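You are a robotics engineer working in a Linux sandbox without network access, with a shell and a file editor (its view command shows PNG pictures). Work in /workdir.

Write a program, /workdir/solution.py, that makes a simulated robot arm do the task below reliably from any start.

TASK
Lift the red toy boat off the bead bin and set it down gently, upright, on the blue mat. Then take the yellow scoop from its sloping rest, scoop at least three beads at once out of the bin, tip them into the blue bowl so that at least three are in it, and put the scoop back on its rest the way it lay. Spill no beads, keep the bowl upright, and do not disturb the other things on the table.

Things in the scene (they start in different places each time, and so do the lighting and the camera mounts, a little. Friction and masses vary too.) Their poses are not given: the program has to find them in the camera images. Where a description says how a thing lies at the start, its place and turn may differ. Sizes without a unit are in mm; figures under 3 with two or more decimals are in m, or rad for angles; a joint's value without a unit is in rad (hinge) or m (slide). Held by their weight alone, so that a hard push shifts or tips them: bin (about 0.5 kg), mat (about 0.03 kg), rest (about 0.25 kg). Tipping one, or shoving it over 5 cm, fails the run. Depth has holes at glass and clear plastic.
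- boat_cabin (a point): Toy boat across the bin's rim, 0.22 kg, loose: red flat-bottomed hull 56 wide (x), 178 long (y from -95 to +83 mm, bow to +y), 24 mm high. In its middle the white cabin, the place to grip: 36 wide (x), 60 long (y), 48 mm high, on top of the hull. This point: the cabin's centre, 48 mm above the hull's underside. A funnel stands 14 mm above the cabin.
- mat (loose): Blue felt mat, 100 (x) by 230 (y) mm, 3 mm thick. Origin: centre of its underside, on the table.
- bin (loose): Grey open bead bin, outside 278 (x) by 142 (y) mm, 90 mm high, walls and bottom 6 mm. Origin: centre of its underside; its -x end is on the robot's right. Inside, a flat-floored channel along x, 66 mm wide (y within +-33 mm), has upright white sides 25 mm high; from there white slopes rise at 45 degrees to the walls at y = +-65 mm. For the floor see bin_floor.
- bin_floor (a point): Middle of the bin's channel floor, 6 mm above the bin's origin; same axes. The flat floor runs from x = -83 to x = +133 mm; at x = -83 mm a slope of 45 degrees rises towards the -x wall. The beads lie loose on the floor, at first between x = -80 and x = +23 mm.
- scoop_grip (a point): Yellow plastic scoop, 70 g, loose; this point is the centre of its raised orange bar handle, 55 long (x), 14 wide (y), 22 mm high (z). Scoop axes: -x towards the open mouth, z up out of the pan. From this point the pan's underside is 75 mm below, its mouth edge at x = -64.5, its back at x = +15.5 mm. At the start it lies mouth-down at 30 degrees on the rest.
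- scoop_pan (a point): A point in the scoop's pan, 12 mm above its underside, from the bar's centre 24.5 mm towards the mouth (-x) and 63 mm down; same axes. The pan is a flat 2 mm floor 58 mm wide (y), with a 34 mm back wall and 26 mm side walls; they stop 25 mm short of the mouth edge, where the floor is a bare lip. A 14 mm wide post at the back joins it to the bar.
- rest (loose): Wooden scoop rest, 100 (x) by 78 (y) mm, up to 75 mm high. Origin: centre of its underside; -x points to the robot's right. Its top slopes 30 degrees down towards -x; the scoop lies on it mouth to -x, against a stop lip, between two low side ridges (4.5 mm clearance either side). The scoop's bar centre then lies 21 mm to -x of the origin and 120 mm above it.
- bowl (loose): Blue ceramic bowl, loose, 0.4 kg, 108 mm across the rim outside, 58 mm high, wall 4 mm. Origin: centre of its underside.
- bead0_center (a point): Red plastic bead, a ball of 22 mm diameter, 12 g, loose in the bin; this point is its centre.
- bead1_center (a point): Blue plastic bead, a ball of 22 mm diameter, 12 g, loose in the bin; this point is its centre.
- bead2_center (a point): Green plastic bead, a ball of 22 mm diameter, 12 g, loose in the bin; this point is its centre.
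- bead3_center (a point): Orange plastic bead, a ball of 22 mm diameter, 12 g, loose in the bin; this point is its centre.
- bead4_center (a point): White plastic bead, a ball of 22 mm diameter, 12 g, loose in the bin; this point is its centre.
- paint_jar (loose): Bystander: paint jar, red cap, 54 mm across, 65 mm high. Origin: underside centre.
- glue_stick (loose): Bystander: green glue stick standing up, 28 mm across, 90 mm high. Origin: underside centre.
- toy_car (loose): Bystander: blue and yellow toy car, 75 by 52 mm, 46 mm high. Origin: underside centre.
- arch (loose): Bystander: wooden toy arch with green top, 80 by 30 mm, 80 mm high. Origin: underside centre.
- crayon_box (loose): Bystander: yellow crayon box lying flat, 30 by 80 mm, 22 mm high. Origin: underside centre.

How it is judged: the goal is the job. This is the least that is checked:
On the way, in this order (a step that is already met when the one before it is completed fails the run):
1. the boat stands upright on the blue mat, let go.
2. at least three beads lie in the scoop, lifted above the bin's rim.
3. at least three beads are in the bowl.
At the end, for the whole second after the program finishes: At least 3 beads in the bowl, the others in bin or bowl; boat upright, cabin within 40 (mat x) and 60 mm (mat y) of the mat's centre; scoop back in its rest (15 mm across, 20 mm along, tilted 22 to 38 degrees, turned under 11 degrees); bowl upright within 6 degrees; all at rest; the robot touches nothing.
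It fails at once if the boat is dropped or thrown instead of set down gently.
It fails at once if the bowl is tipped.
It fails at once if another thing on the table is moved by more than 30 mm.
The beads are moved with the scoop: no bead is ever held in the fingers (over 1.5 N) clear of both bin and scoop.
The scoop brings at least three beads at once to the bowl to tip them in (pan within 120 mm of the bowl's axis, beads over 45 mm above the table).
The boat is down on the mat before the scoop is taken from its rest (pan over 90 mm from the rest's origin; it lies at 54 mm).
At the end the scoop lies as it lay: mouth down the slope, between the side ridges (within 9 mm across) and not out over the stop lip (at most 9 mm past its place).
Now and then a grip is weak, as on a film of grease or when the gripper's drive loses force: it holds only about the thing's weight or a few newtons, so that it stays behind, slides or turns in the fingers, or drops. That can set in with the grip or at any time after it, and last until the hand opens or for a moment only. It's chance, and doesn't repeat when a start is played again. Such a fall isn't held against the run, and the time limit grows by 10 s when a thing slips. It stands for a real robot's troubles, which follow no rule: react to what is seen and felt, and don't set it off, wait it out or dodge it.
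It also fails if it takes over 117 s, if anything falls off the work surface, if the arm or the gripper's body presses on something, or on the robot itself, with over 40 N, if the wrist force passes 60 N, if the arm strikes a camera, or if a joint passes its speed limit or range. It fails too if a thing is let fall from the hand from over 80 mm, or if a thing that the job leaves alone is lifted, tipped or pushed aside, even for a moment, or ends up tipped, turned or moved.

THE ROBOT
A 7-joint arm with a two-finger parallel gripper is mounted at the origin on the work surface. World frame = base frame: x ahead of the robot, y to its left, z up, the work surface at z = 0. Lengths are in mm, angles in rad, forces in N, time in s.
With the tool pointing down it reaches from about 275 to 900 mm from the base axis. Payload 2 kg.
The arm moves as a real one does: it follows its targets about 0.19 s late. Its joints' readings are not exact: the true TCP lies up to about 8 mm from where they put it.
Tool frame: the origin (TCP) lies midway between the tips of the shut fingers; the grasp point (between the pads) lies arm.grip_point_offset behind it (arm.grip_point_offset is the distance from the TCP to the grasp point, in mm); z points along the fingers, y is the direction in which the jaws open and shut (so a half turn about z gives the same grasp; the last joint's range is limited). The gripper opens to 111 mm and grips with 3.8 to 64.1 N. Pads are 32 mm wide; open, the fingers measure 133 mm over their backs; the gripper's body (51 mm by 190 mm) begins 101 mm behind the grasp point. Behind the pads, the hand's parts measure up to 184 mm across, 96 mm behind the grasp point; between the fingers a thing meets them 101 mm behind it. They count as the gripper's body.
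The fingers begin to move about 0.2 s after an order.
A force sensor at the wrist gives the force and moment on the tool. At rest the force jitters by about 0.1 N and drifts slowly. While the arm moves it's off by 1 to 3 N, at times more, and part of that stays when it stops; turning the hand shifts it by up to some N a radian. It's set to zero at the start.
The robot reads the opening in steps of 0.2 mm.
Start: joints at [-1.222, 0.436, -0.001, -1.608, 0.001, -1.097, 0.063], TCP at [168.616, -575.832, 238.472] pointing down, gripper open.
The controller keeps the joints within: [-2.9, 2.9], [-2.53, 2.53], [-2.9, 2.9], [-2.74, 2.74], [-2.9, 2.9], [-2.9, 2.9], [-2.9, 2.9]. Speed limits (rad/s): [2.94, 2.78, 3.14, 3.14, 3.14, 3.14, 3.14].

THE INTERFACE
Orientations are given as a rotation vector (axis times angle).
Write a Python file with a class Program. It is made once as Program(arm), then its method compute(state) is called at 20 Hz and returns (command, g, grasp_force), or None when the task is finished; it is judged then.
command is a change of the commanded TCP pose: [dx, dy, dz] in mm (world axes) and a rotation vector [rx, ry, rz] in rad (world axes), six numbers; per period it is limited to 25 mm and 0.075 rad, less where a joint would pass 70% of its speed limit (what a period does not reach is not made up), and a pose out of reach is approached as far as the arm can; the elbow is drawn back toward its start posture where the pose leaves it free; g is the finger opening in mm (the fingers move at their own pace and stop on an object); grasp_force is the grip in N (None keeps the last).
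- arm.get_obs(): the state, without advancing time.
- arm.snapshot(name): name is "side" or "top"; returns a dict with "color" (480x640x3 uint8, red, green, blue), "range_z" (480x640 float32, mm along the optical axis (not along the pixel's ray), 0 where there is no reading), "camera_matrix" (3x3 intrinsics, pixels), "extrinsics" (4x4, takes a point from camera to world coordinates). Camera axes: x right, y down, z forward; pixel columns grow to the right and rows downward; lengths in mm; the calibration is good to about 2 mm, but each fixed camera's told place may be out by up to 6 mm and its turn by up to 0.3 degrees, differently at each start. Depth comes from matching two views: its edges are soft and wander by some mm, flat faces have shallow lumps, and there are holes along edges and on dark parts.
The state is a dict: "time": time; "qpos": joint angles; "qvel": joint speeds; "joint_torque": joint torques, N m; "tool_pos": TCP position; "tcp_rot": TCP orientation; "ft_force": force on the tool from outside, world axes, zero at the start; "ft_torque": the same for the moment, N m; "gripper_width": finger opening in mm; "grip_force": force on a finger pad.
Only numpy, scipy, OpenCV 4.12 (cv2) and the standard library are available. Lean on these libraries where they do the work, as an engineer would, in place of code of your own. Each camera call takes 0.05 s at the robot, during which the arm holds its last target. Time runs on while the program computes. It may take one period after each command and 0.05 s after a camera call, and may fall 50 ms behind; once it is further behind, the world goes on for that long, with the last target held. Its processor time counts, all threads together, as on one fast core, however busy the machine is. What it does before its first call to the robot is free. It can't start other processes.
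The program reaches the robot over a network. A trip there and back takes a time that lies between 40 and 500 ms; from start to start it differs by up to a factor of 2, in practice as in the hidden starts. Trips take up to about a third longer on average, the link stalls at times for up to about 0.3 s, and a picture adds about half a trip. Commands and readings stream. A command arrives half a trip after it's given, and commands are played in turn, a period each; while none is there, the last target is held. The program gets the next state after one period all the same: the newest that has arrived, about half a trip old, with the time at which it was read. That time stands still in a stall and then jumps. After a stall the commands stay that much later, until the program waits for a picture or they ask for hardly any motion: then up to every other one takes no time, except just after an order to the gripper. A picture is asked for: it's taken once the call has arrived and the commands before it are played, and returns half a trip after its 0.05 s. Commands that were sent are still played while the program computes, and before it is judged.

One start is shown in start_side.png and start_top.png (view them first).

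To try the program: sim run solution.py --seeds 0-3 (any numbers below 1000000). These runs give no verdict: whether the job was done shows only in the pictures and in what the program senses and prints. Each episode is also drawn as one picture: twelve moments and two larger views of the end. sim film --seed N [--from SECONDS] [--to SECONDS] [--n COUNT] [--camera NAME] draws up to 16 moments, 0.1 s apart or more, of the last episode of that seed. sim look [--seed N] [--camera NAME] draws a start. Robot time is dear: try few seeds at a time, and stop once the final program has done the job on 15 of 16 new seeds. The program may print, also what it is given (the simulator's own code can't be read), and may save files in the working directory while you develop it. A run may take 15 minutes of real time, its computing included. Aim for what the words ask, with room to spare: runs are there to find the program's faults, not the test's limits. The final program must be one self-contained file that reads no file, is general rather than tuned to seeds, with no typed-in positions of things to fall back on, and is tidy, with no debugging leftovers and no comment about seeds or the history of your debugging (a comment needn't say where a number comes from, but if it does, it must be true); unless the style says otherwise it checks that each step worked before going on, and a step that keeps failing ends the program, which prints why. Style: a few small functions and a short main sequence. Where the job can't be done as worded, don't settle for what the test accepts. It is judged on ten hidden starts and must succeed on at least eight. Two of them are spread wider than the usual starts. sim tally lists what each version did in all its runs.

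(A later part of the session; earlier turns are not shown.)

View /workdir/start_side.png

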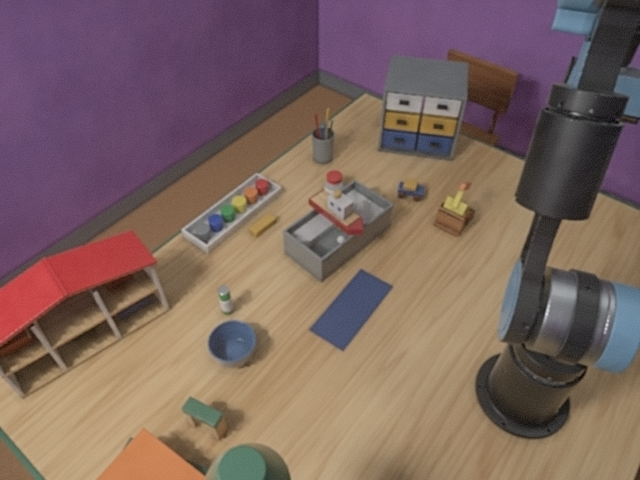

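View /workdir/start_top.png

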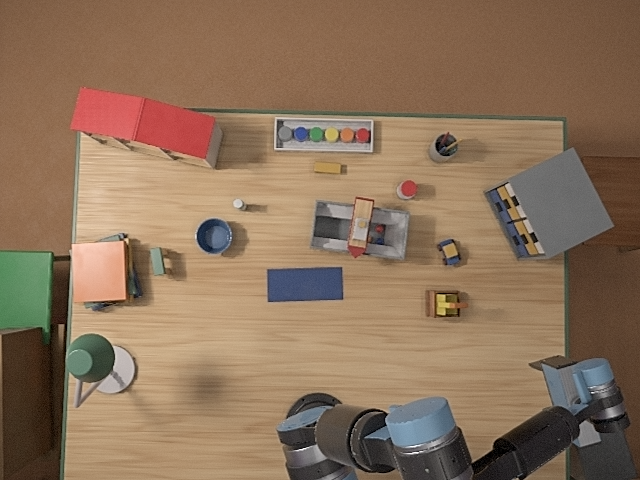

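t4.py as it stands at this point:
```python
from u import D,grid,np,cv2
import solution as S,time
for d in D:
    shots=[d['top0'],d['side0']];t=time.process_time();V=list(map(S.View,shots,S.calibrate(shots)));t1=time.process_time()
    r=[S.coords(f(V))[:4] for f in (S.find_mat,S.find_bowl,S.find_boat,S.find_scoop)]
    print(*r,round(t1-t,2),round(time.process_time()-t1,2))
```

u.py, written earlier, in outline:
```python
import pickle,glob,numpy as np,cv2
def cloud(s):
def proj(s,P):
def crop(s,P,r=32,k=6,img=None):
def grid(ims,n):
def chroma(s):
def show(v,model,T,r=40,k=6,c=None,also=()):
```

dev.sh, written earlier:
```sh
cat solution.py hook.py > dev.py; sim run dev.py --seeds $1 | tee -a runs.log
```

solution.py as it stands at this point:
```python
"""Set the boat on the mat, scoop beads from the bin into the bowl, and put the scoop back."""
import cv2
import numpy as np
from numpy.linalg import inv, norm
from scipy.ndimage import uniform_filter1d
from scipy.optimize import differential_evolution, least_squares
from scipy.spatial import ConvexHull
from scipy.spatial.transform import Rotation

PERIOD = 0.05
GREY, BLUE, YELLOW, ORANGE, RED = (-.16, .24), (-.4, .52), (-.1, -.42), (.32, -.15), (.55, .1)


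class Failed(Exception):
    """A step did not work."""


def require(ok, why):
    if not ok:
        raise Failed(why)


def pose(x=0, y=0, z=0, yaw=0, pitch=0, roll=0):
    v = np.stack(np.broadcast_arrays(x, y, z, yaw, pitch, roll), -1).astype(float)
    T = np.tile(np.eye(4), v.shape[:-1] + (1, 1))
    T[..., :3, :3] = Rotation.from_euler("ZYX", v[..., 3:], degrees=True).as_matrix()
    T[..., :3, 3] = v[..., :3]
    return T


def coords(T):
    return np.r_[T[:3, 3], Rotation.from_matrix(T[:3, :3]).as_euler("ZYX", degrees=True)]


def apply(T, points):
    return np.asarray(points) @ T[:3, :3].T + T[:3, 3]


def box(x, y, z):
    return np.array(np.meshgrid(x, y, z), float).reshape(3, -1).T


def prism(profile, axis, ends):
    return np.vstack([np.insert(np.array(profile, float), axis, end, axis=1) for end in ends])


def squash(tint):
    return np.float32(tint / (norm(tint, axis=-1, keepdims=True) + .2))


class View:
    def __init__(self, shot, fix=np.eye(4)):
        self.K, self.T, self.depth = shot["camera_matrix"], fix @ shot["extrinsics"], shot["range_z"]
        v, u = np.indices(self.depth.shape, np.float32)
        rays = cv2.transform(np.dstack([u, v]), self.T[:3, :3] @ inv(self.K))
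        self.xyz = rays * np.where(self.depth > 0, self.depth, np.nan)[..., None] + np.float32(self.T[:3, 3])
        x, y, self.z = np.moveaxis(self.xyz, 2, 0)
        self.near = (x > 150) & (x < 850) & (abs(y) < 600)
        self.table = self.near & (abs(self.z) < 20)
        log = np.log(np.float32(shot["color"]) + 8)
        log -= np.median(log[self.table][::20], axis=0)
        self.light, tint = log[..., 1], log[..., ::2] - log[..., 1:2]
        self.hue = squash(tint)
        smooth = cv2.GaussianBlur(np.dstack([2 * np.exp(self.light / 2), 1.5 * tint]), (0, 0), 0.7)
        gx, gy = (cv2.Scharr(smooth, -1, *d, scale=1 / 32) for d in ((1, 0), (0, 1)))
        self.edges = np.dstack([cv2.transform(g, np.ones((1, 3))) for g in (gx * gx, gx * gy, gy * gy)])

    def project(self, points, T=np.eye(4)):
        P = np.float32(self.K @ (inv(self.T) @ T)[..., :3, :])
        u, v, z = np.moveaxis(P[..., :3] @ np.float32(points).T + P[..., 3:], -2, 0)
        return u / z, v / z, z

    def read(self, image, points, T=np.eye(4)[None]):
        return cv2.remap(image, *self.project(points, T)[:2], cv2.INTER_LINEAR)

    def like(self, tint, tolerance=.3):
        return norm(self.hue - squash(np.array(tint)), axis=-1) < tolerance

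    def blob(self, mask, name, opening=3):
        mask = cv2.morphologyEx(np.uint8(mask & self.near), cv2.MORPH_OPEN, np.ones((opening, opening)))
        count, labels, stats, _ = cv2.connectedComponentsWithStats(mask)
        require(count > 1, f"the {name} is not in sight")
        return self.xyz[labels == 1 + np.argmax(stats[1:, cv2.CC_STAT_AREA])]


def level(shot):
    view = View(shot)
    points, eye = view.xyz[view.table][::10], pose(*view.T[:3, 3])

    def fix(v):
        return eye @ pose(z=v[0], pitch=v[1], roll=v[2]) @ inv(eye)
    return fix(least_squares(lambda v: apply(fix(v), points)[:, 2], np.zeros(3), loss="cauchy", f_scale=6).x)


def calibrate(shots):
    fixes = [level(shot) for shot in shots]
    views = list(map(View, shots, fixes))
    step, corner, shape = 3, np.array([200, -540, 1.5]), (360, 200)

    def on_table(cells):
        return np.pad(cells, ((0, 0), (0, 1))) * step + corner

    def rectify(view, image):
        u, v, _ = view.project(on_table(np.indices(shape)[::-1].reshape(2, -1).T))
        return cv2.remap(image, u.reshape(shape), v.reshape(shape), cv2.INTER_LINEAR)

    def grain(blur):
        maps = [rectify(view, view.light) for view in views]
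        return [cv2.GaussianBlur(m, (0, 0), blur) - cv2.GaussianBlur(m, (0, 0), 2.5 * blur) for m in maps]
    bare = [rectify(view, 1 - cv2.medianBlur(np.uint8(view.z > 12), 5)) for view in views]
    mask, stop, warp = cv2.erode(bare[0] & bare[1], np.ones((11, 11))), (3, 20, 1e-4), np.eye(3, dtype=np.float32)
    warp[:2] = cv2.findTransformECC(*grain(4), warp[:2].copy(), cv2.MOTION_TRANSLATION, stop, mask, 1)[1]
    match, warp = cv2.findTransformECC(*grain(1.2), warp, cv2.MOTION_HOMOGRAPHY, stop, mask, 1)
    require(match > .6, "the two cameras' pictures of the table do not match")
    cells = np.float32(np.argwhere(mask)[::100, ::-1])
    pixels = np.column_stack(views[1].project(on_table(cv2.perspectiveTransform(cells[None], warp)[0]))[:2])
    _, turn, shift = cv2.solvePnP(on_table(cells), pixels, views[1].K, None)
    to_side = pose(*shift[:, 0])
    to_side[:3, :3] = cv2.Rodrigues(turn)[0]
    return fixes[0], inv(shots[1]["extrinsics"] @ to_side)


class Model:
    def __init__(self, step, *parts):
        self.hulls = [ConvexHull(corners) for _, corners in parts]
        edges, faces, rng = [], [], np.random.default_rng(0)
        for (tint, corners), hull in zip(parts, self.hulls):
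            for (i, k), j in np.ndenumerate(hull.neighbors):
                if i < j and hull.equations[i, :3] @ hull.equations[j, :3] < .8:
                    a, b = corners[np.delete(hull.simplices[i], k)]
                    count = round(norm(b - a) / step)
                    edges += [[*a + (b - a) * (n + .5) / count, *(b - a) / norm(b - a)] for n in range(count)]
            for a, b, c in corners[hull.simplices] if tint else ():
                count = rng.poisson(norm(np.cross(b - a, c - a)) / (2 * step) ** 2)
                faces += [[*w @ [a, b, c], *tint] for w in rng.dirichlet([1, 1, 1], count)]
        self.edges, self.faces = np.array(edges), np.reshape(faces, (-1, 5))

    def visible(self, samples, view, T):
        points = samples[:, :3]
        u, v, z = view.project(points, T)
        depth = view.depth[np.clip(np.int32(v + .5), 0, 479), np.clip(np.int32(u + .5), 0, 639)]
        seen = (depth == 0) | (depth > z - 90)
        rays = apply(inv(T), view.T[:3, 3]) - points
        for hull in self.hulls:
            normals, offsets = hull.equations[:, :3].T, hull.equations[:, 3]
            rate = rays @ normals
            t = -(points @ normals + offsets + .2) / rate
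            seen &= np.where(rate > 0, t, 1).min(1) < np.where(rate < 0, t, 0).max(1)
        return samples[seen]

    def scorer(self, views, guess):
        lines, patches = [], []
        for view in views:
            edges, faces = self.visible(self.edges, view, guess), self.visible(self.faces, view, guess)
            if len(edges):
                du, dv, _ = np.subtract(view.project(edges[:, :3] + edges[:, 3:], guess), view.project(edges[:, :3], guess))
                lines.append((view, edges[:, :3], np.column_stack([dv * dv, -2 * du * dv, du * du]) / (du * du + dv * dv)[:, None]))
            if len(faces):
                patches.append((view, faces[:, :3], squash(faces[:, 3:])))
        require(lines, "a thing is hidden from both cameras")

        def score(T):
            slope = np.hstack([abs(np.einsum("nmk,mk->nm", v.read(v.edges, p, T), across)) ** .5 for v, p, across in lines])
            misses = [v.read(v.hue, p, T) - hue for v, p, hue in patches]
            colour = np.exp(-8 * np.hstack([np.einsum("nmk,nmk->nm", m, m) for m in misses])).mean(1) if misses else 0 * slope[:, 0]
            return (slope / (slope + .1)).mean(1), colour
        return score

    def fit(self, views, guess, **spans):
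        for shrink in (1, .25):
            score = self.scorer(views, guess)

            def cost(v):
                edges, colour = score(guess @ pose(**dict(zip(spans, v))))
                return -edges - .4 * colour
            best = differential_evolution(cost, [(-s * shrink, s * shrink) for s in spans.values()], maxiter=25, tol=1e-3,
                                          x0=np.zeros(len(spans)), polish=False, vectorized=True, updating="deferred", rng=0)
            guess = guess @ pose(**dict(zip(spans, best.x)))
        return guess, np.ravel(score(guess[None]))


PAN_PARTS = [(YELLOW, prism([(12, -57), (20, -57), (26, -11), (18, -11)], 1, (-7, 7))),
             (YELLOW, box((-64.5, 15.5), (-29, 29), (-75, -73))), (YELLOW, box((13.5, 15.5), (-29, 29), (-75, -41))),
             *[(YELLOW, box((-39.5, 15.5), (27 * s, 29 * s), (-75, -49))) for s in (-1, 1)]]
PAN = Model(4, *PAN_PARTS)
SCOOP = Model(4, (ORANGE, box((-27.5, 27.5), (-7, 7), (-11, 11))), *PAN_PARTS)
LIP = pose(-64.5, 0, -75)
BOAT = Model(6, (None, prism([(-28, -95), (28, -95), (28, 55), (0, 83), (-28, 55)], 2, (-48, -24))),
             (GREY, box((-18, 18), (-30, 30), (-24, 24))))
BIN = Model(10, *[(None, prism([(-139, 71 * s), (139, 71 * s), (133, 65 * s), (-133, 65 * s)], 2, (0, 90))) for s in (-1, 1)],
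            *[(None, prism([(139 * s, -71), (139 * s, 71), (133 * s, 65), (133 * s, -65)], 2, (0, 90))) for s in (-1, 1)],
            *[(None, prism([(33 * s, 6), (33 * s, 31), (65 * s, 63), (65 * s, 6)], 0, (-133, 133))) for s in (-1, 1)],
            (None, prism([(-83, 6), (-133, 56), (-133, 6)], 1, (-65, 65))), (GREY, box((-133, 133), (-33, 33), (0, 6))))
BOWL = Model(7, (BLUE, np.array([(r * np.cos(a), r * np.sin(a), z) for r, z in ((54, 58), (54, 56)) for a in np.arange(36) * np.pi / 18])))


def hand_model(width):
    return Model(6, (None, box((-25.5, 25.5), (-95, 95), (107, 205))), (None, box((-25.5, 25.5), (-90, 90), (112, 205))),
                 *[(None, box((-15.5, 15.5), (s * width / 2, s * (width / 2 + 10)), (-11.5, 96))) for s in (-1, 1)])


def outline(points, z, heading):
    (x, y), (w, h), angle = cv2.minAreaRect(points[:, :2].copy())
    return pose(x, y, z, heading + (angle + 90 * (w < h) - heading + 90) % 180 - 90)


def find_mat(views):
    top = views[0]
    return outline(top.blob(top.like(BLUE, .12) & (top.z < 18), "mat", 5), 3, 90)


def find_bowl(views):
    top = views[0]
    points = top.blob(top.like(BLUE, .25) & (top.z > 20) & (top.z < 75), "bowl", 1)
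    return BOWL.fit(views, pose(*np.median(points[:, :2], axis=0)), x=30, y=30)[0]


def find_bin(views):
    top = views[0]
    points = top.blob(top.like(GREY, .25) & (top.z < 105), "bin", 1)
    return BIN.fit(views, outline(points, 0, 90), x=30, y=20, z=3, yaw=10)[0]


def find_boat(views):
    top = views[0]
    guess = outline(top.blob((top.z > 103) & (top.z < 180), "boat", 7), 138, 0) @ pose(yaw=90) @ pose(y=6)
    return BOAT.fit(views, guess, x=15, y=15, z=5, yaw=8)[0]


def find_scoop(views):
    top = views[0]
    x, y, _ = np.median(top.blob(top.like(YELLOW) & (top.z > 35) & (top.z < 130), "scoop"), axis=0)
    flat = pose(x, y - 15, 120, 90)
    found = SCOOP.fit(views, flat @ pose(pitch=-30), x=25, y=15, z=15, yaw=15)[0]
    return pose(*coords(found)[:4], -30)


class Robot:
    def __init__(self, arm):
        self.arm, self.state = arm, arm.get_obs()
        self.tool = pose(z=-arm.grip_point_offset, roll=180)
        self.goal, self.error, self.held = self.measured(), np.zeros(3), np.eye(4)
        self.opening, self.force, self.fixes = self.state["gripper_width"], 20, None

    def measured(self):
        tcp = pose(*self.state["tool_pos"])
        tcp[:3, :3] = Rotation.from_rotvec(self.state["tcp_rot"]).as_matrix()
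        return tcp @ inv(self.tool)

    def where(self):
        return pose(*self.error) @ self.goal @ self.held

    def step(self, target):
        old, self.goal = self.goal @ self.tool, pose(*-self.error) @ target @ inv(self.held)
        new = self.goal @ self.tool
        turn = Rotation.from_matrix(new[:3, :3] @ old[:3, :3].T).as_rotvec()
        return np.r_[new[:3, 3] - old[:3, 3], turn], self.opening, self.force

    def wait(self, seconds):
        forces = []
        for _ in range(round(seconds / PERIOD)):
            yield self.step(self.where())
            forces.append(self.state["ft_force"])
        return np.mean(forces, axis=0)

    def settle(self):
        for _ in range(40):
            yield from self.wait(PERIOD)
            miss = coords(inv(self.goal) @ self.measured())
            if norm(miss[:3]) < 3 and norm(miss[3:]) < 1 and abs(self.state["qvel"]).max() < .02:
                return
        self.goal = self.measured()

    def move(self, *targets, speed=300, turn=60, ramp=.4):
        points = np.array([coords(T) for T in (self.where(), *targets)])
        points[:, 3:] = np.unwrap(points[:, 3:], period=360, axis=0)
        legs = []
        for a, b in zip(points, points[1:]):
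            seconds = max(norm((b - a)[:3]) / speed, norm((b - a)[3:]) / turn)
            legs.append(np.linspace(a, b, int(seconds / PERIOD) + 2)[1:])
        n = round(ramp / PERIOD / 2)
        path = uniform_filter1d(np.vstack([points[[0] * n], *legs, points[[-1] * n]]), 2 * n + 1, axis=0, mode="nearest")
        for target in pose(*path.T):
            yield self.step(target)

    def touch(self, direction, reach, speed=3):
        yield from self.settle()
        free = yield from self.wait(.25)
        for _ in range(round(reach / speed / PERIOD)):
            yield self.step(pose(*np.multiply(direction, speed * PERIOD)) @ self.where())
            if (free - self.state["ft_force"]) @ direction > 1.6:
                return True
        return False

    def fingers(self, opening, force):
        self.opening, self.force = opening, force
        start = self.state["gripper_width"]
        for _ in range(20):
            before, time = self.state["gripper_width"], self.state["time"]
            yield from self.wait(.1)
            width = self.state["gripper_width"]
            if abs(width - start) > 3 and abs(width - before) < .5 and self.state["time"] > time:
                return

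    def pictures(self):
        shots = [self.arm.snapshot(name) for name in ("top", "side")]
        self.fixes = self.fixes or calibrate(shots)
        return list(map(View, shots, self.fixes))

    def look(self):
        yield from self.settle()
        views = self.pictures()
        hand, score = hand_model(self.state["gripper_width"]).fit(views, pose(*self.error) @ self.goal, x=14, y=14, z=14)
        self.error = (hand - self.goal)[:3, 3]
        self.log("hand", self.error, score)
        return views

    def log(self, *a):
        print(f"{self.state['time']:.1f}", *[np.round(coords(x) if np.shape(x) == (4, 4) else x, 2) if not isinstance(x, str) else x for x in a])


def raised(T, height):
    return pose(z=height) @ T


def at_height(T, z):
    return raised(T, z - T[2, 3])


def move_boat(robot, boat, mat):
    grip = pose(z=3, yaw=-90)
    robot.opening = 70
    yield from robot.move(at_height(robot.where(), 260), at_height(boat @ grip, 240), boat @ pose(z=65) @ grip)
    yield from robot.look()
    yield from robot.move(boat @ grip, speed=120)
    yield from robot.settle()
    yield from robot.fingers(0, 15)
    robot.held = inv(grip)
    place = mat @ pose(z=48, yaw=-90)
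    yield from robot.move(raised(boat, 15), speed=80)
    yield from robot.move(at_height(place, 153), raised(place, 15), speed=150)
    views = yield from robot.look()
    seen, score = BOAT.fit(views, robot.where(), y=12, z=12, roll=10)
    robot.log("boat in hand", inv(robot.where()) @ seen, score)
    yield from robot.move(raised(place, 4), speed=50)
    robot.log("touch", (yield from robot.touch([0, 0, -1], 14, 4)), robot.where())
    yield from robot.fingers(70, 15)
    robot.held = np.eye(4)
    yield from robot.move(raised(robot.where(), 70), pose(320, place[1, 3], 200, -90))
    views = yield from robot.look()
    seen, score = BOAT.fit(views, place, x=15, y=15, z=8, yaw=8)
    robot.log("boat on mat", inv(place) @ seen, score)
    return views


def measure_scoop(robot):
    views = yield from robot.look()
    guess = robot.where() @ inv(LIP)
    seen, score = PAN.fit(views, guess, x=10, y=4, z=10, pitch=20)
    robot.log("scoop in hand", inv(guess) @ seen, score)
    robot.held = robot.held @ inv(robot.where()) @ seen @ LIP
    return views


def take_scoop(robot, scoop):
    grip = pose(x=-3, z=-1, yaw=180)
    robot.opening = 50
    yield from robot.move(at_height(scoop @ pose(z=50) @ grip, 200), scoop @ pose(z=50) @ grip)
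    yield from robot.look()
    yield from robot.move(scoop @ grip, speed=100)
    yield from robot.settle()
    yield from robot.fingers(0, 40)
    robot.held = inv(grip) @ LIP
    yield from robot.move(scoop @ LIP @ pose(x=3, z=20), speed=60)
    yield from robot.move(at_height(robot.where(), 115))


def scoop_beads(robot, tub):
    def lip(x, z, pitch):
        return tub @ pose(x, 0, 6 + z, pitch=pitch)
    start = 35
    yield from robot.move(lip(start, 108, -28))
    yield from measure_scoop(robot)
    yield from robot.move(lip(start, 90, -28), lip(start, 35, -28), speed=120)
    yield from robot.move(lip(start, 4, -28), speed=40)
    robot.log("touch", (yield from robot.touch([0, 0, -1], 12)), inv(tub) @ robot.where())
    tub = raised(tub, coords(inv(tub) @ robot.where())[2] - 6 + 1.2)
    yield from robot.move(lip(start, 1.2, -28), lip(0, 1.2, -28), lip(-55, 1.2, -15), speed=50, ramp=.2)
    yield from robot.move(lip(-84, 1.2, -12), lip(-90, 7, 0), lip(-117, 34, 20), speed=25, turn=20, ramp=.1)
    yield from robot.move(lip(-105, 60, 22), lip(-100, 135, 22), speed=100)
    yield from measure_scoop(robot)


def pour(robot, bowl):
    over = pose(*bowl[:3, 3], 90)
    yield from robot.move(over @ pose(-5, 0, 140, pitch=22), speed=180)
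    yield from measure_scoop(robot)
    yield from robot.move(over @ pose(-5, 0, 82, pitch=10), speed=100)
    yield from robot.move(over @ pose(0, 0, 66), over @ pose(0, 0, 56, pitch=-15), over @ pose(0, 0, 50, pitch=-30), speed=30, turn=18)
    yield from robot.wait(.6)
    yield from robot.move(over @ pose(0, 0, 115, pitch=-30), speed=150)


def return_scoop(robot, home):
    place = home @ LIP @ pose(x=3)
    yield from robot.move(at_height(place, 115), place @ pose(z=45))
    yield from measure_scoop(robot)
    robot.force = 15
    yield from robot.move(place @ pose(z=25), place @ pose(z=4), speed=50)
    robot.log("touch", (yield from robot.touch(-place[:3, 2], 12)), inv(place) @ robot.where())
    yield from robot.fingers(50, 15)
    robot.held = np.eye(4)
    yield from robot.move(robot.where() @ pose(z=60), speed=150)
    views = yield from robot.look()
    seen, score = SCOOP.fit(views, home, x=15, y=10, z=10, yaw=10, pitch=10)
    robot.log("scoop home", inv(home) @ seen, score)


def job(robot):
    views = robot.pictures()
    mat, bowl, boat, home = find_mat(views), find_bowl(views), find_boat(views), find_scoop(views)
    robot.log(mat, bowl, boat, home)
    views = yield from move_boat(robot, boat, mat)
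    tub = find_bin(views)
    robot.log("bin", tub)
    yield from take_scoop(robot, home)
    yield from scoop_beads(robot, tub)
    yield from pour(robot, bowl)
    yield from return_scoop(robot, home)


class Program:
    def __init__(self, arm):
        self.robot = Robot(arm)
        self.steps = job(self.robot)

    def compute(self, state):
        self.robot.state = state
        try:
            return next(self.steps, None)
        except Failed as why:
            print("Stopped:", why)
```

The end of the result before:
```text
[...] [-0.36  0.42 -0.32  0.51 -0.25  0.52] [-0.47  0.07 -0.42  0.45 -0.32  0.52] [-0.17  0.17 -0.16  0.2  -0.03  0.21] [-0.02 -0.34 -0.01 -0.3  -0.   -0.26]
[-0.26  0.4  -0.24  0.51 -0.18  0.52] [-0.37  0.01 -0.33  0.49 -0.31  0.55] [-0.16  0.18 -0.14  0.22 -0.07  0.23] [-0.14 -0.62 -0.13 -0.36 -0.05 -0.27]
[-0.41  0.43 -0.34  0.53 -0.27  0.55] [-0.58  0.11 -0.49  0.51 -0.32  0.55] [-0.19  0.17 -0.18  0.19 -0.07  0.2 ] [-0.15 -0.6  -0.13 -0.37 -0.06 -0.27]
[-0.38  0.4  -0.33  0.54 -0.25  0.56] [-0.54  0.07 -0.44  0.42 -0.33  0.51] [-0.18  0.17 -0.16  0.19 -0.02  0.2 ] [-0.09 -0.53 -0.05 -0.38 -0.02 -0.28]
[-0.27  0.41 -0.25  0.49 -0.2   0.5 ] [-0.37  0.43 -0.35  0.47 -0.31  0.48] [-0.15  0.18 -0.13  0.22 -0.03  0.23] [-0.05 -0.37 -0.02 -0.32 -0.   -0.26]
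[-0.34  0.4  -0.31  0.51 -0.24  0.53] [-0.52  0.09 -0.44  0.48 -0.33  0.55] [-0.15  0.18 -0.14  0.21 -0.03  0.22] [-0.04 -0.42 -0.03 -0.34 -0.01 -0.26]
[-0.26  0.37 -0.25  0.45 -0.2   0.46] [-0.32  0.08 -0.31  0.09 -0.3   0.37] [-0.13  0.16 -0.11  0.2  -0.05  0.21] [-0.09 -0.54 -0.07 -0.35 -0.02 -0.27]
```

```bash
cd /workdir; python3 - <<'E'
s=open('solution.py').read()
def rep(a,b):
    global s
    assert a in s,a
    s=s.replace(a,b)
rep('GREY, BLUE, YELLOW, ORANGE, RED = (-.16, .24), (-.4, .52), (-.1, -.42), (.32, -.15), (.55, .1)',
'''GREY = (-.25, .1), (-.04, .31)
BLUE = (-2, .33), (-.14, 2)
YELLOW = (-.4, -3), (.07, -.17)
ORANGE = (.15, -2), (1, 0)
RED = (.3, -.05), (3, .5)''')
rep('''def squash(tint):
    return np.float32(tint / (norm(tint, axis=-1, keepdims=True) + .2))


''','')
rep('''self.light, tint = log[..., 1], log[..., ::2] - log[..., 1:2]
        self.hue = squash(tint)
''','''self.light, self.tint = log[..., 1], log[..., ::2] - log[..., 1:2]
''')
rep('1.5 * tint','1.5 * self.tint')
rep('''    def like(self, tint, tolerance=.3):
        return norm(self.hue - squash(np.array(tint)), axis=-1) < tolerance''','''    def like(self, colour):
        return cv2.inRange(self.tint, *colour) > 0''')
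rep('edges, faces, rng = [], [], np.random.default_rng(0)','edges, self.faces, rng = [], {}, np.random.default_rng(0)')
rep('(tint, corners)','(colour, corners)');rep('if tint else','if colour else')
rep('faces += [[*w @ [a, b, c], *tint] for w in rng.dirichlet([1, 1, 1], count)]','self.faces.setdefault(colour, []).extend(rng.dirichlet([1, 1, 1], count) @ [a, b, c])')
rep('self.edges, self.faces = np.array(edges), np.reshape(faces, (-1, 5))','self.edges = np.array(edges)')
rep('edges, faces = self.visible(self.edges, view, guess), self.visible(self.faces, view, guess)','edges = self.visible(self.edges, view, guess)')
rep('''            if len(faces):
                patches.append((view, faces[:, :3], squash(faces[:, 3:])))
''','''            for colour, points in self.faces.items():
                if len(points := self.visible(np.array(points), view, guess)):
                    patches.append((view, points, cv2.blur(np.float32(view.like(colour)), (3, 3))))
''')
rep('''            misses = [v.read(v.hue, p, T) - hue for v, p, hue in patches]
            colour = np.exp(-8 * np.hstack([np.einsum("nmk,nmk->nm", m, m) for m in misses])).mean(1) if misses else 0 * slope[:, 0]
            return (slope / (slope + .1)).mean(1), colour''','''            colour = np.hstack([v.read(mask, p, T) for v, p, mask in patches] or [0 * slope])
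            return (slope / (slope + .1)).mean(1), colour.mean(1)''')
rep('top.like(BLUE, .12)','top.like(BLUE)');rep('top.like(BLUE, .25)','top.like(BLUE)');rep('top.like(GREY, .25)','top.like(GREY)')
open('solution.py','w').write(s)
E
python3 t4.py
```

```text
[443.54 122.09   3.    84.25] [ 670.96 -531.29    0.      0.  ] [630.56   1.95 139.59  85.83] [587.35 370.04 120.15  84.89] 0.59 0.32
[435.02 -34.51   3.    90.22] [454.97 368.97   0.     0.  ] [615.38  52.2  140.62  94.86] [ 460.78 -278.62  118.18   89.99] 0.53 0.31
[466.65  17.93   3.    86.14] [ 604.59 -221.62    0.      0.  ] [624.55  16.53 134.77  72.05] [489.88 322.68 122.64  93.28] 0.7 0.41
[462.67 -22.87   3.    91.24] [ 603.64 -566.17    0.      0.  ] [ 657.4  -158.49  137.71   83.37] [ 386.42 -347.85  120.78   98.73] 0.58 0.25
[455.95  52.48   3.    90.26] [ 661.29 -529.95    0.      0.  ] [648.98 -99.45 135.78  75.26] [ 459.58 -263.77  120.62   88.83] 0.57 0.38
[430.84 161.03   3.    87.1 ] [ 629.73 -555.58    0.      0.  ] [617.09  51.14 138.91  75.4 ] [ 700.18 -576.05  112.04  106.42] 0.59 0.35
[419.61 -28.43   3.    94.13] [ 548.59 -267.97    0.      0.  ] [639.18 108.22 139.69  83.14] [476.51 210.6  121.76  96.3 ] 0.6 0.32
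[406.44 102.98   3.    87.56] [ 624.65 -559.97    0.      0.  ] [558.11  64.47 139.09  92.32] [ 569.05 -272.25  121.87   92.99] 0.55 0.32
[423.72 -86.76   3.    87.14] [ 602.87 -569.48    0.      0.  ] [575.13 156.53 141.49  92.1 ] [ 514.24 -317.39  121.93   90.58] 0.74 0.35
[ 443.47 -118.68    3.     84.78] [ 631.57 -550.49    0.      0.  ] [ 616.92 -112.36  135.46  104.14] [ 529.63 -441.68   99.67  102.97] 0.72 0.39
[428.49 -42.61   3.    88.39] [ 665.65 -532.12    0.      0.  ] [614.08 -26.35 138.3   91.53] [ 520.51 -307.16  120.97   98.65] 0.8 0.36
[443.28  95.48   3.    89.66] [ 622.17 -550.06    0.      0.  ] [632.19  72.48 136.88  72.63] [ 591.75 -392.87  122.73   98.02] 0.85 0.3
[494.47 -62.73   3.    90.32] [ 454.67 -374.47    0.      0.  ] [692.21 122.6  138.36  75.79] [551.86 353.32 120.46  89.3 ] 0.67 0.32
[398.08 171.48   3.    93.63] [ 517.58 -363.33    0.      0.  ] [646.6  -69.34 137.25  74.6 ] [602.17 211.67 119.79  89.34] 0.58 0.31
[ 414.34 -100.94    3.     85.09] [ 602.6  -556.35    0.      0.  ] [629.02  18.1  135.69 101.44] [ 417.17 -355.29  121.24   90.18] 0.57 0.29
[419.36  -9.43   3.    94.01] [441.87 306.36   0.     0.  ] [690.4  -75.65 135.99  79.56] [ 456.97 -333.88  121.58  102.  ] 0.74 0.3
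```

```bash
cd /workdir; python3 - <<'E'
s=open('solution.py').read()
def rep(a,b):
    global s
    assert a in s,a
    s=s.replace(a,b)
a=s.index('    def blob(');b=s.index('def level')
s=s[:a]+'''    def blobs(self, mask, name, count=1, opening=1, gap=1):
        mask = cv2.morphologyEx(np.uint8(mask & self.near), cv2.MORPH_OPEN, np.ones((opening, opening)))
        labels = cv2.connectedComponents(cv2.dilate(mask, np.ones((gap, gap))))[1] * mask
        sizes = np.bincount(labels[mask > 0], minlength=1)
        require(sizes.max() > 20, f"the {name} is not in sight")
        return [self.xyz[labels == i] for i in np.argsort(-sizes)[:count] if sizes[i] > 20]


'''+s[b:]
a=s.index('def find_mat');b=s.index('class Robot')
s=s[:a]+'''def best_fit(model, views, guesses, **spans):
    found, score = max((model.fit(views, guess, **spans) for guess in guesses), key=lambda fit: fit[1].sum())
    print(score, end=' ')
    return found


def find_mat(views):
    top = views[0]
    return outline(top.blobs(top.like(BLUE) & (top.z < 18), "mat", opening=5)[0], 3, 90)


def find_bowl(views):
    top = views[0]
    blobs = top.blobs(top.like(BLUE) & (top.z > 20) & (top.z < 75), "bowl", 3)
    return best_fit(BOWL, views, [pose(*np.median(b[:, :2], axis=0)) for b in blobs], x=30, y=30)


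def find_bin(views):
    top = views[0]
    blobs = top.blobs(top.like(GREY) & (top.z > 25) & (top.z < 105), "bin", opening=3)
    return best_fit(BIN, views, [outline(b, 0, 90) for b in blobs], x=30, y=20, z=3, yaw=10)


def find_boat(views):
    top = views[0]
    blobs = top.blobs((top.z > 103) & (top.z < 180), "boat", 2, opening=7)
    return best_fit(BOAT, views, [outline(b, 138, 0) @ pose(yaw=90) @ pose(y=6) for b in blobs], x=15, y=15, z=5, yaw=8)


def find_rest(views):
    top = views[0]
    blobs = top.blobs(top.like(YELLOW) & (top.z > 35) & (top.z < 115), "scoop", 3, gap=7)
    return best_fit(LOADED_REST, views, [pose(*np.median(b[:, :2], axis=0), 0, 90) for b in blobs], x=30, y=20, z=4, yaw=22)


'''+s[b:]
rep('''SCOOP = Model(4, (ORANGE, box((-27.5, 27.5), (-7, 7), (-11, 11))), *PAN_PARTS)
''','''SCOOP_PARTS = [(ORANGE, box((-27.5, 27.5), (-7, 7), (-11, 11))), *PAN_PARTS]
SCOOP = Model(4, *SCOOP_PARTS)
ON_REST = pose(-21, 0, 120, pitch=-30)
WEDGE = None, prism([(-50, 0), (50, 0), (50, 66), (45, 72), (-50, 22)], 1, (-39, 39))
LOADED_REST = Model(5, WEDGE, *[(colour, apply(ON_REST, corners)) for colour, corners in SCOOP_PARTS])
''')
rep("(-50, 22)]","(-50, 16.7)]");rep("(45, 72)","(45, 71.5)")
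rep("((54, 58), (54, 56))","((54, 58), (36, 0))")
rep("find_scoop(views)\n    robot.log","find_rest(views) @ ON_REST\n    robot.log")
open('solution.py','w').write(s)
E
cat >> u.py <<'E'
def show(shot,v,model,T,r=40,k=6,c=(0,0,0),also=()):
    u,w,_=np.round(np.ravel(v.project([c],T)))
    im=cv2.resize(cv2.getRectSubPix(shot['color'][...,::-1].copy(),(2*r,2*r),(float(u)-.5,float(w)-.5)),None,fx=k,fy=k,interpolation=cv2.INTER_CUBIC)
    for m,t in ((model,T),*also):
      if m is None: continue
      for p in np.array(v.project(m.visible(m.edges,v,t)[:,:3],t)[:2]).T:
        q=(p-[u-r,w-r]+.5)*k-.5;cv2.circle(im,(int(round(q[0])),int(round(q[1]))),1,(255,0,255),-1)
    return im
E
cat > t4.py <<'E'
from u import D,grid,np,cv2,show
import solution as S,time
ims=[]
for d in D:
    shots=[d['top0'],d['side0']];t=time.process_time();V=list(map(S.View,shots,S.calibrate(shots)));t1=time.process_time()
    r=[f(V) for f in (S.find_mat,S.find_bowl,S.find_boat,S.find_rest)]
    print(*[S.coords(x)[:4] for x in r],round(t1-t,2),round(time.process_time()-t1,2))
    ims+=[show(s,v,m,T,36,3,(0,0,50)) for m,T in ((S.BOWL,r[1]),(S.LOADED_REST,r[3])) for s,v in zip(shots,V)]
cv2.imwrite('v.png',grid(ims,8))
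E
python3 t4.py
```

View /workdir/v.png

```text
[0.65 0.78] [0.59 0.77] [0.59 0.69] [443.54 122.09   3.    84.25] [ 449.87 -291.66    0.      0.  ] [630.56   1.95 139.59  85.83] [587.58 389.72  -1.91  83.95] 0.5 0.63
[0.64 0.72] [0.58 0.76] [0.61 0.7 ] [435.02 -34.51   3.    90.22] [455.06 368.97   0.     0.  ] [615.38  52.2  140.62  94.86] [ 460.36 -258.31   -2.24   90.88] 0.43 0.56
[0.63 0.72] [0.6  0.76] [0.59 0.66] [466.65  17.93   3.    86.14] [ 604.68 -222.05    0.      0.  ] [624.55  16.53 134.77  72.05] [490.89 342.58  -2.84  94.39] 0.44 0.57
[0.65 0.72] [0.55 0.82] [0.59 0.44] [462.67 -22.87   3.    91.24] [466.43 367.76   0.     0.  ] [ 657.4  -158.49  137.71   83.37] [ 387.01 -328.37   -2.5   101.  ] 0.5 0.54
[0.63 0.66] [0.57 0.78] [0.57 0.68] [455.95  52.48   3.    90.26] [581.11 196.8    0.     0.  ] [648.98 -99.45 135.78  75.26] [ 459.26 -242.17    0.93   88.93] 0.65 0.67
[0.65 0.73] [0.57 0.67] [0.55 0.67] [430.84 161.03   3.    87.1 ] [ 475.79 -390.51    0.      0.  ] [617.09  51.14 138.91  75.4 ] [534.04 392.19  -2.21  98.48] 0.42 0.55
[0.63 0.6 ] [0.55 0.7 ] [0.54 0.7 ] [419.61 -28.43   3.    94.13] [ 548.3  -267.34    0.      0.  ] [639.18 108.22 139.69  83.14] [477.35 230.86  -0.76  98.57] 0.43 0.61
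[0.66 0.75] [0.58 0.7 ] [0.57 0.7 ] [406.44 102.98   3.    87.56] [539.29 410.5    0.     0.  ] [558.11  64.47 139.09  92.32] [ 569.08 -251.93    1.65   93.14] 0.45 0.6
[0.62 0.66] [0.59 0.55] [0.57 0.71] [423.72 -86.76   3.    87.14] [400.96 208.99   0.     0.  ] [575.13 156.53 141.49  92.1 ] [ 514.49 -296.89    1.13   90.25] 0.49 0.59
[0.6  0.82] [0.56 0.81] [0.54 0.62] [ 443.47 -118.68    3.     84.78] [ 469.01 -311.06    0.      0.  ] [ 616.92 -112.36  135.46  104.14] [429.73 319.53  -4.04  97.  ] 0.53 0.58
[0.43 0.53] [0.53 0.78] [0.56 0.7 ] [428.49 -42.61   3.    88.39] [ 670.56 -544.34    0.      0.  ] [614.08 -26.35 138.3   91.53] [ 521.22 -287.26   -0.75  101.73] 0.43 0.6
[0.61 0.66] [0.54 0.7 ] [0.61 0.66] [443.28  95.48   3.    89.66] [471.98 344.42   0.     0.  ] [632.19  72.48 136.88  72.63] [ 591.47 -372.55    3.52   99.81] 0.39 0.72
[0.62 0.73] [0.58 0.62] [0.58 0.74] [494.47 -62.73   3.    90.32] [ 454.6  -373.13    0.      0.  ] [692.21 122.6  138.36  75.79] [551.97 374.38   0.04  90.41] 0.49 0.53
[0.63 0.81] [0.54 0.71] [0.52 0.67] [398.08 171.48   3.    93.63] [ 517.21 -362.1     0.      0.  ] [646.6  -69.34 137.25  74.6 ] [602.59 231.92  -0.85  89.74] 0.4 0.52
[0.64 0.71] [0.58 0.75] [0.62 0.61] [ 414.34 -100.94    3.     85.09] [475.38 270.64   0.     0.  ] [629.02  18.1  135.69 101.44] [ 416.82 -335.4    -0.02   90.98] 0.47 0.63
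[0.62 0.67] [0.56 0.71] [0.56 0.73] [419.36  -9.43   3.    94.01] [441.56 306.84   0.     0.  ] [690.4  -75.65 135.99  79.56] [ 455.95 -313.32    1.5   101.38] 0.59 0.56
```

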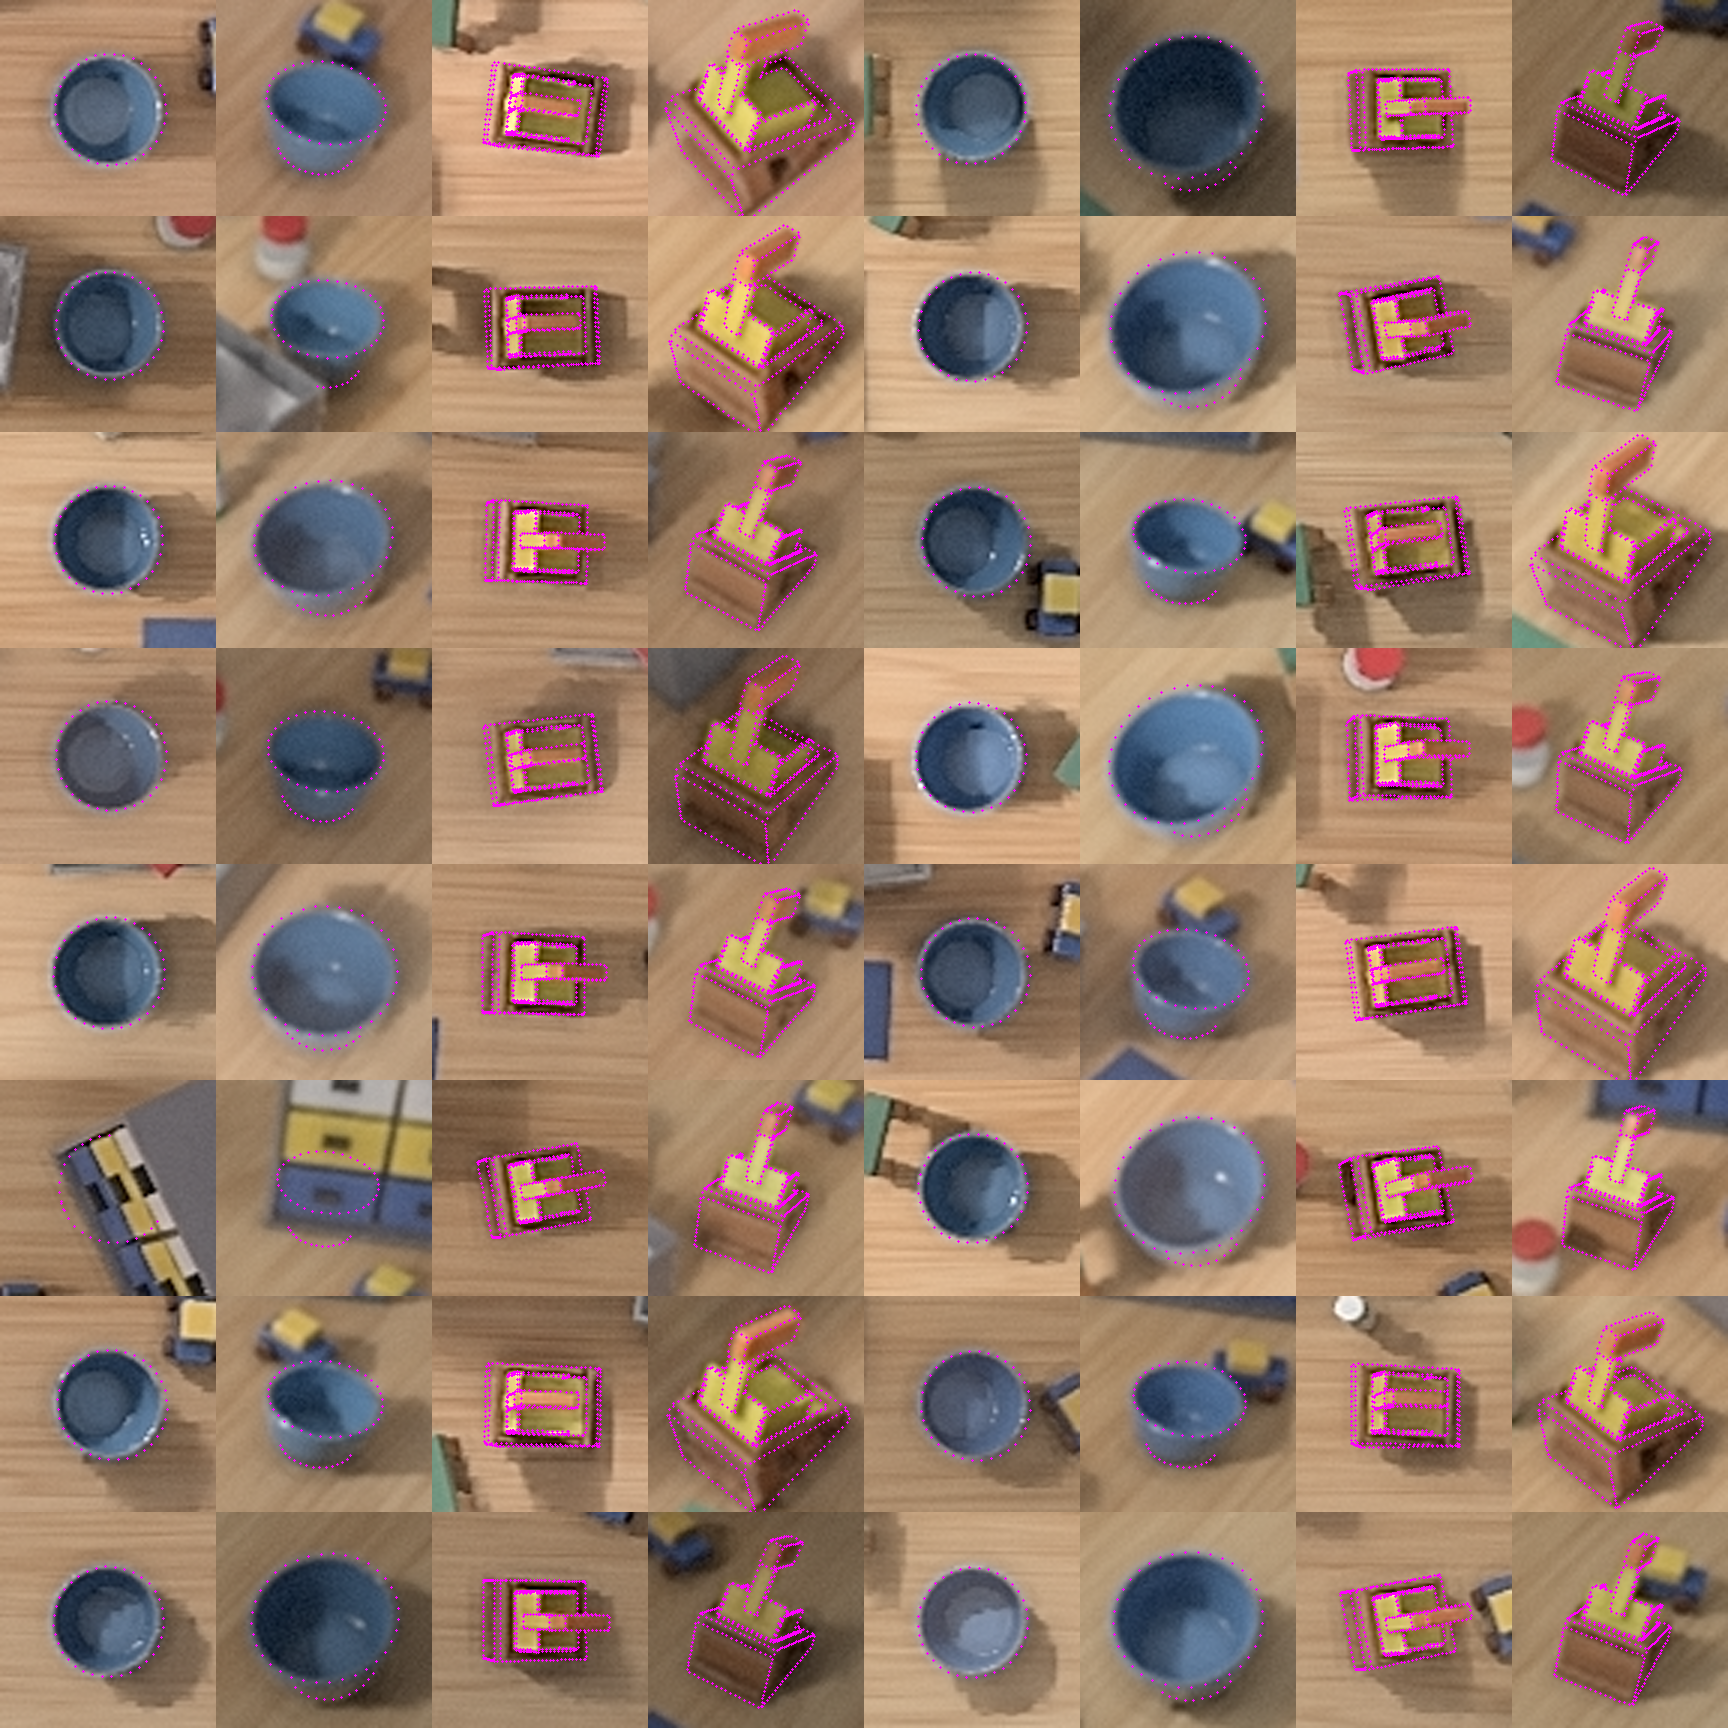

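```bash
cd /workdir; python3 - <<'E'
s=open('solution.py').read()
def rep(a,b):
    global s
    assert a in s,a
    s=s.replace(a,b)
rep('''    top = views[0]
    blobs = top.blobs(top.like(BLUE) & (top.z > 20) & (top.z < 75), "bowl", 3)
    return best_fit(BOWL, views, [pose(*np.median(b[:, :2], axis=0)) for b in blobs], x=30, y=30)''','''    blobs = [b for v in views for b in v.blobs(v.like(GLAZE) & (v.z > 15) & (v.z < 75), "bowl", 3, opening=3)]
    return best_fit(BOWL, views, [pose(*cv2.minEnclosingCircle(b[:, :2].copy())[0]) for b in blobs], x=35, y=35)''')
rep("YELLOW = ","GLAZE = (-2, .27), (-.12, 2)\nYELLOW = ")
rep("Model(7, (BLUE","Model(7, (GLAZE")
open('solution.py','w').write(s)
E
python3 t4.py | cut -c1-110; bash dev.sh 0-1
```

```text
[0.65 0.88] [0.59 0.77] [0.59 0.69] [443.54 122.09   3.    84.25] [ 449.91 -291.75    0.      0.  ] [630.56   
[0.65 0.77] [0.58 0.76] [0.61 0.7 ] [435.02 -34.51   3.    90.22] [455.27 366.     0.     0.  ] [615.38  52.2 
[0.63 0.81] [0.6  0.76] [0.59 0.66] [466.65  17.93   3.    86.14] [ 604.99 -222.58    0.      0.  ] [624.55  1
[0.64 0.82] [0.55 0.82] [0.59 0.44] [462.67 -22.87   3.    91.24] [467.58 367.25   0.     0.  ] [ 657.4  -158.
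[0.63 0.76] [0.57 0.78] [0.57 0.68] [455.95  52.48   3.    90.26] [581.46 196.22   0.     0.  ] [648.98 -99.45
[0.65 0.83] [0.57 0.67] [0.55 0.67] [430.84 161.03   3.    87.1 ] [ 476.13 -390.72    0.      0.  ] [617.09  5
[0.63 0.85] [0.55 0.7 ] [0.54 0.7 ] [419.61 -28.43   3.    94.13] [ 548.42 -266.97    0.      0.  ] [639.18 10
[0.65 0.84] [0.58 0.7 ] [0.57 0.7 ] [406.44 102.98   3.    87.56] [539.62 410.16   0.     0.  ] [558.11  64.47
[0.62 0.76] [0.59 0.55] [0.57 0.71] [423.72 -86.76   3.    87.14] [401.43 208.28   0.     0.  ] [575.13 156.53
[0.6 0.9] [0.56 0.81] [0.54 0.62] [ 443.47 -118.68    3.     84.78] [ 469.37 -311.      0.      0.  ] [ 616.92
[0.56 0.55] [0.53 0.78] [0.56 0.7 ] [428.49 -42.61   3.    88.39] [400.44 251.41   0.     0.  ] [614.08 -26.35
[0.61 0.81] [0.54 0.7 ] [0.61 0.66] [443.28  95.48   3.    89.66] [473.59 340.6    0.     0.  ] [632.19  72.48
[0.62 0.82] [0.58 0.62] [0.58 0.74] [494.47 -62.73   3.    90.32] [ 454.95 -373.14    0.      0.  ] [692.21 12
[0.63 0.87] [0.54 0.71] [0.52 0.67] [398.08 171.48   3.    93.63] [ 517.98 -362.12    0.      0.  ] [646.6  -6
[0.64 0.78] [0.58 0.75] [0.62 0.61] [ 414.34 -100.94    3.     85.09] [475.93 270.47   0.     0.  ] [629.02  1
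[0.62 0.78] [0.56 0.71] [0.56 0.73] [419.36  -9.43   3.    94.01] [442.46 305.85   0.     0.  ] [690.4  -75.65
seed 0: ran (22.41 s, 0.92 s of it while the program computed)
  peaks (forces smoothed over 0.04 s; joint_speed as a share of its limit): {'wrist_N': 19.84, 'joint_speed': 0.36}
  printed:
    rec 5965
    [0.6466414  0.87943155] [0.59266245 0.77317023] [0.5866756  0.68502283] 0.0 [443.54 122.09   3.    84.25   0.     0.  ] [ 449.91 -291.75    0.      0.      0.      0.  ] [630.56   1.95 139.59  85.83   0.     0.  ] [585.37 368.83 118.09  83.95 -30.    -0.  ]
    6.4 hand [6.61 5.53 5.74] [0.54 0.  ]
    15.4 hand [7.7  6.53 5.34] [0.57 0.  ]
    15.4 boat in hand [  0.    -1.69 -11.65  -0.     0.    -5.22] [0.59 0.64]
    Traceback (most recent call last):
      File "/workdir/dev.py", line 470, in compute
        try: c = super().compute(state)
                 ~~~~~~~~~~~~~~~^^^^^^^
      File "/workdir/dev.py", line 448, in compute
        return next(self.steps, None)
      File "/workdir/dev.py", line 431, in job
        views = yield from move_boat(robot, boat, mat)
                ^^^^^^^^^^^^^^^^^^^^^^^^^^^^^^^^^^^^^^
      File "/workdir/dev.py", line 354, in move_boat
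        robot.log("touch", (yield from robot.touch([0, 0, -1], 14, 4)), robot.where())
        ~~~~~~~~~^^^^^^^^^^^^^^^^^^^^^^^^^^^^^^^^^^^^^^^^^^^^^^^^^^^^^^^^^^^^^^^^^^^^^
      File "/workdir/dev.py", line 327, in log
        print(f"{self.state['time']:.1f}", *[np.round(coords(x) if np.shape(x) == (4, 4) else x, 2) if not isinstance(x, str) else x for x in a])
                                             ~~~~~~~~^^^^^^^^^^^^^^^^^^^^^^^^^^^^^^^^^^^^^^^^^^^^^^
    numpy._core._exceptions._UFuncOutputCastingError: Cannot cast ufunc 'multiply' output from dtype('float64') to dtype('bool') with casting rule 'same_kind'
seed 1: ran (22.62 s, 0.88 s of it while the program computed)
  peaks (forces smoothed over 0.04 s; joint_speed as a share of its limit): {'wrist_N': 22.3, 'joint_speed': 0.26}
  printed:
    rec 5964
    [0.649175  0.7666556] [0.57544166 0.7571346 ] [0.60880494 0.70298094] 0.0 [435.02 -34.51   3.    90.22   0.     0.  ] [455.27 366.     0.     0.     0.     0.  ] [615.38  52.2  140.62  94.86   0.     0.  ] [ 460.68 -279.3   117.76   90.88  -30.      0.  ]
    6.5 hand [-1.99  6.59  0.64] [0.54 0.  ]
    15.7 hand [-0.74  5.19 -1.2 ] [0.57 0.  ]
    15.7 boat in hand [-0.    5.97 -6.21  0.    0.   -3.32] [0.63 0.68]
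    Traceback (most recent call last):
      File "/workdir/dev.py", line 470, in compute
        try: c = super().compute(state)
                 ~~~~~~~~~~~~~~~^^^^^^^
      File "/workdir/dev.py", line 448, in compute
        return next(self.steps, None)
      File "/workdir/dev.py", line 431, in job
        views = yield from move_boat(robot, boat, mat)
                ^^^^^^^^^^^^^^^^^^^^^^^^^^^^^^^^^^^^^^
      File "/workdir/dev.py", line 354, in move_boat
        robot.log("touch", (yield from robot.touch([0, 0, -1], 14, 4)), robot.where())
        ~~~~~~~~~^^^^^^^^^^^^^^^^^^^^^^^^^^^^^^^^^^^^^^^^^^^^^^^^^^^^^^^^^^^^^^^^^^^^^
      File "/workdir/dev.py", line 327, in log
        print(f"{self.state['time']:.1f}", *[np.round(coords(x) if np.shape(x) == (4, 4) else x, 2) if not isinstance(x, str) else x for x in a])
                                             ~~~~~~~~^^^^^^^^^^^^^^^^^^^^^^^^^^^^^^^^^^^^^^^^^^^^^^
    numpy._core._exceptions._UFuncOutputCastingError: Cannot cast ufunc 'multiply' output from dtype('float64') to dtype('bool') with casting rule 'same_kind'
seed 0 drawn, picture: /workdir/pics/film_19_0.png
seed 1 drawn, picture: /workdir/pics/film_19_1.png
2 run
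```

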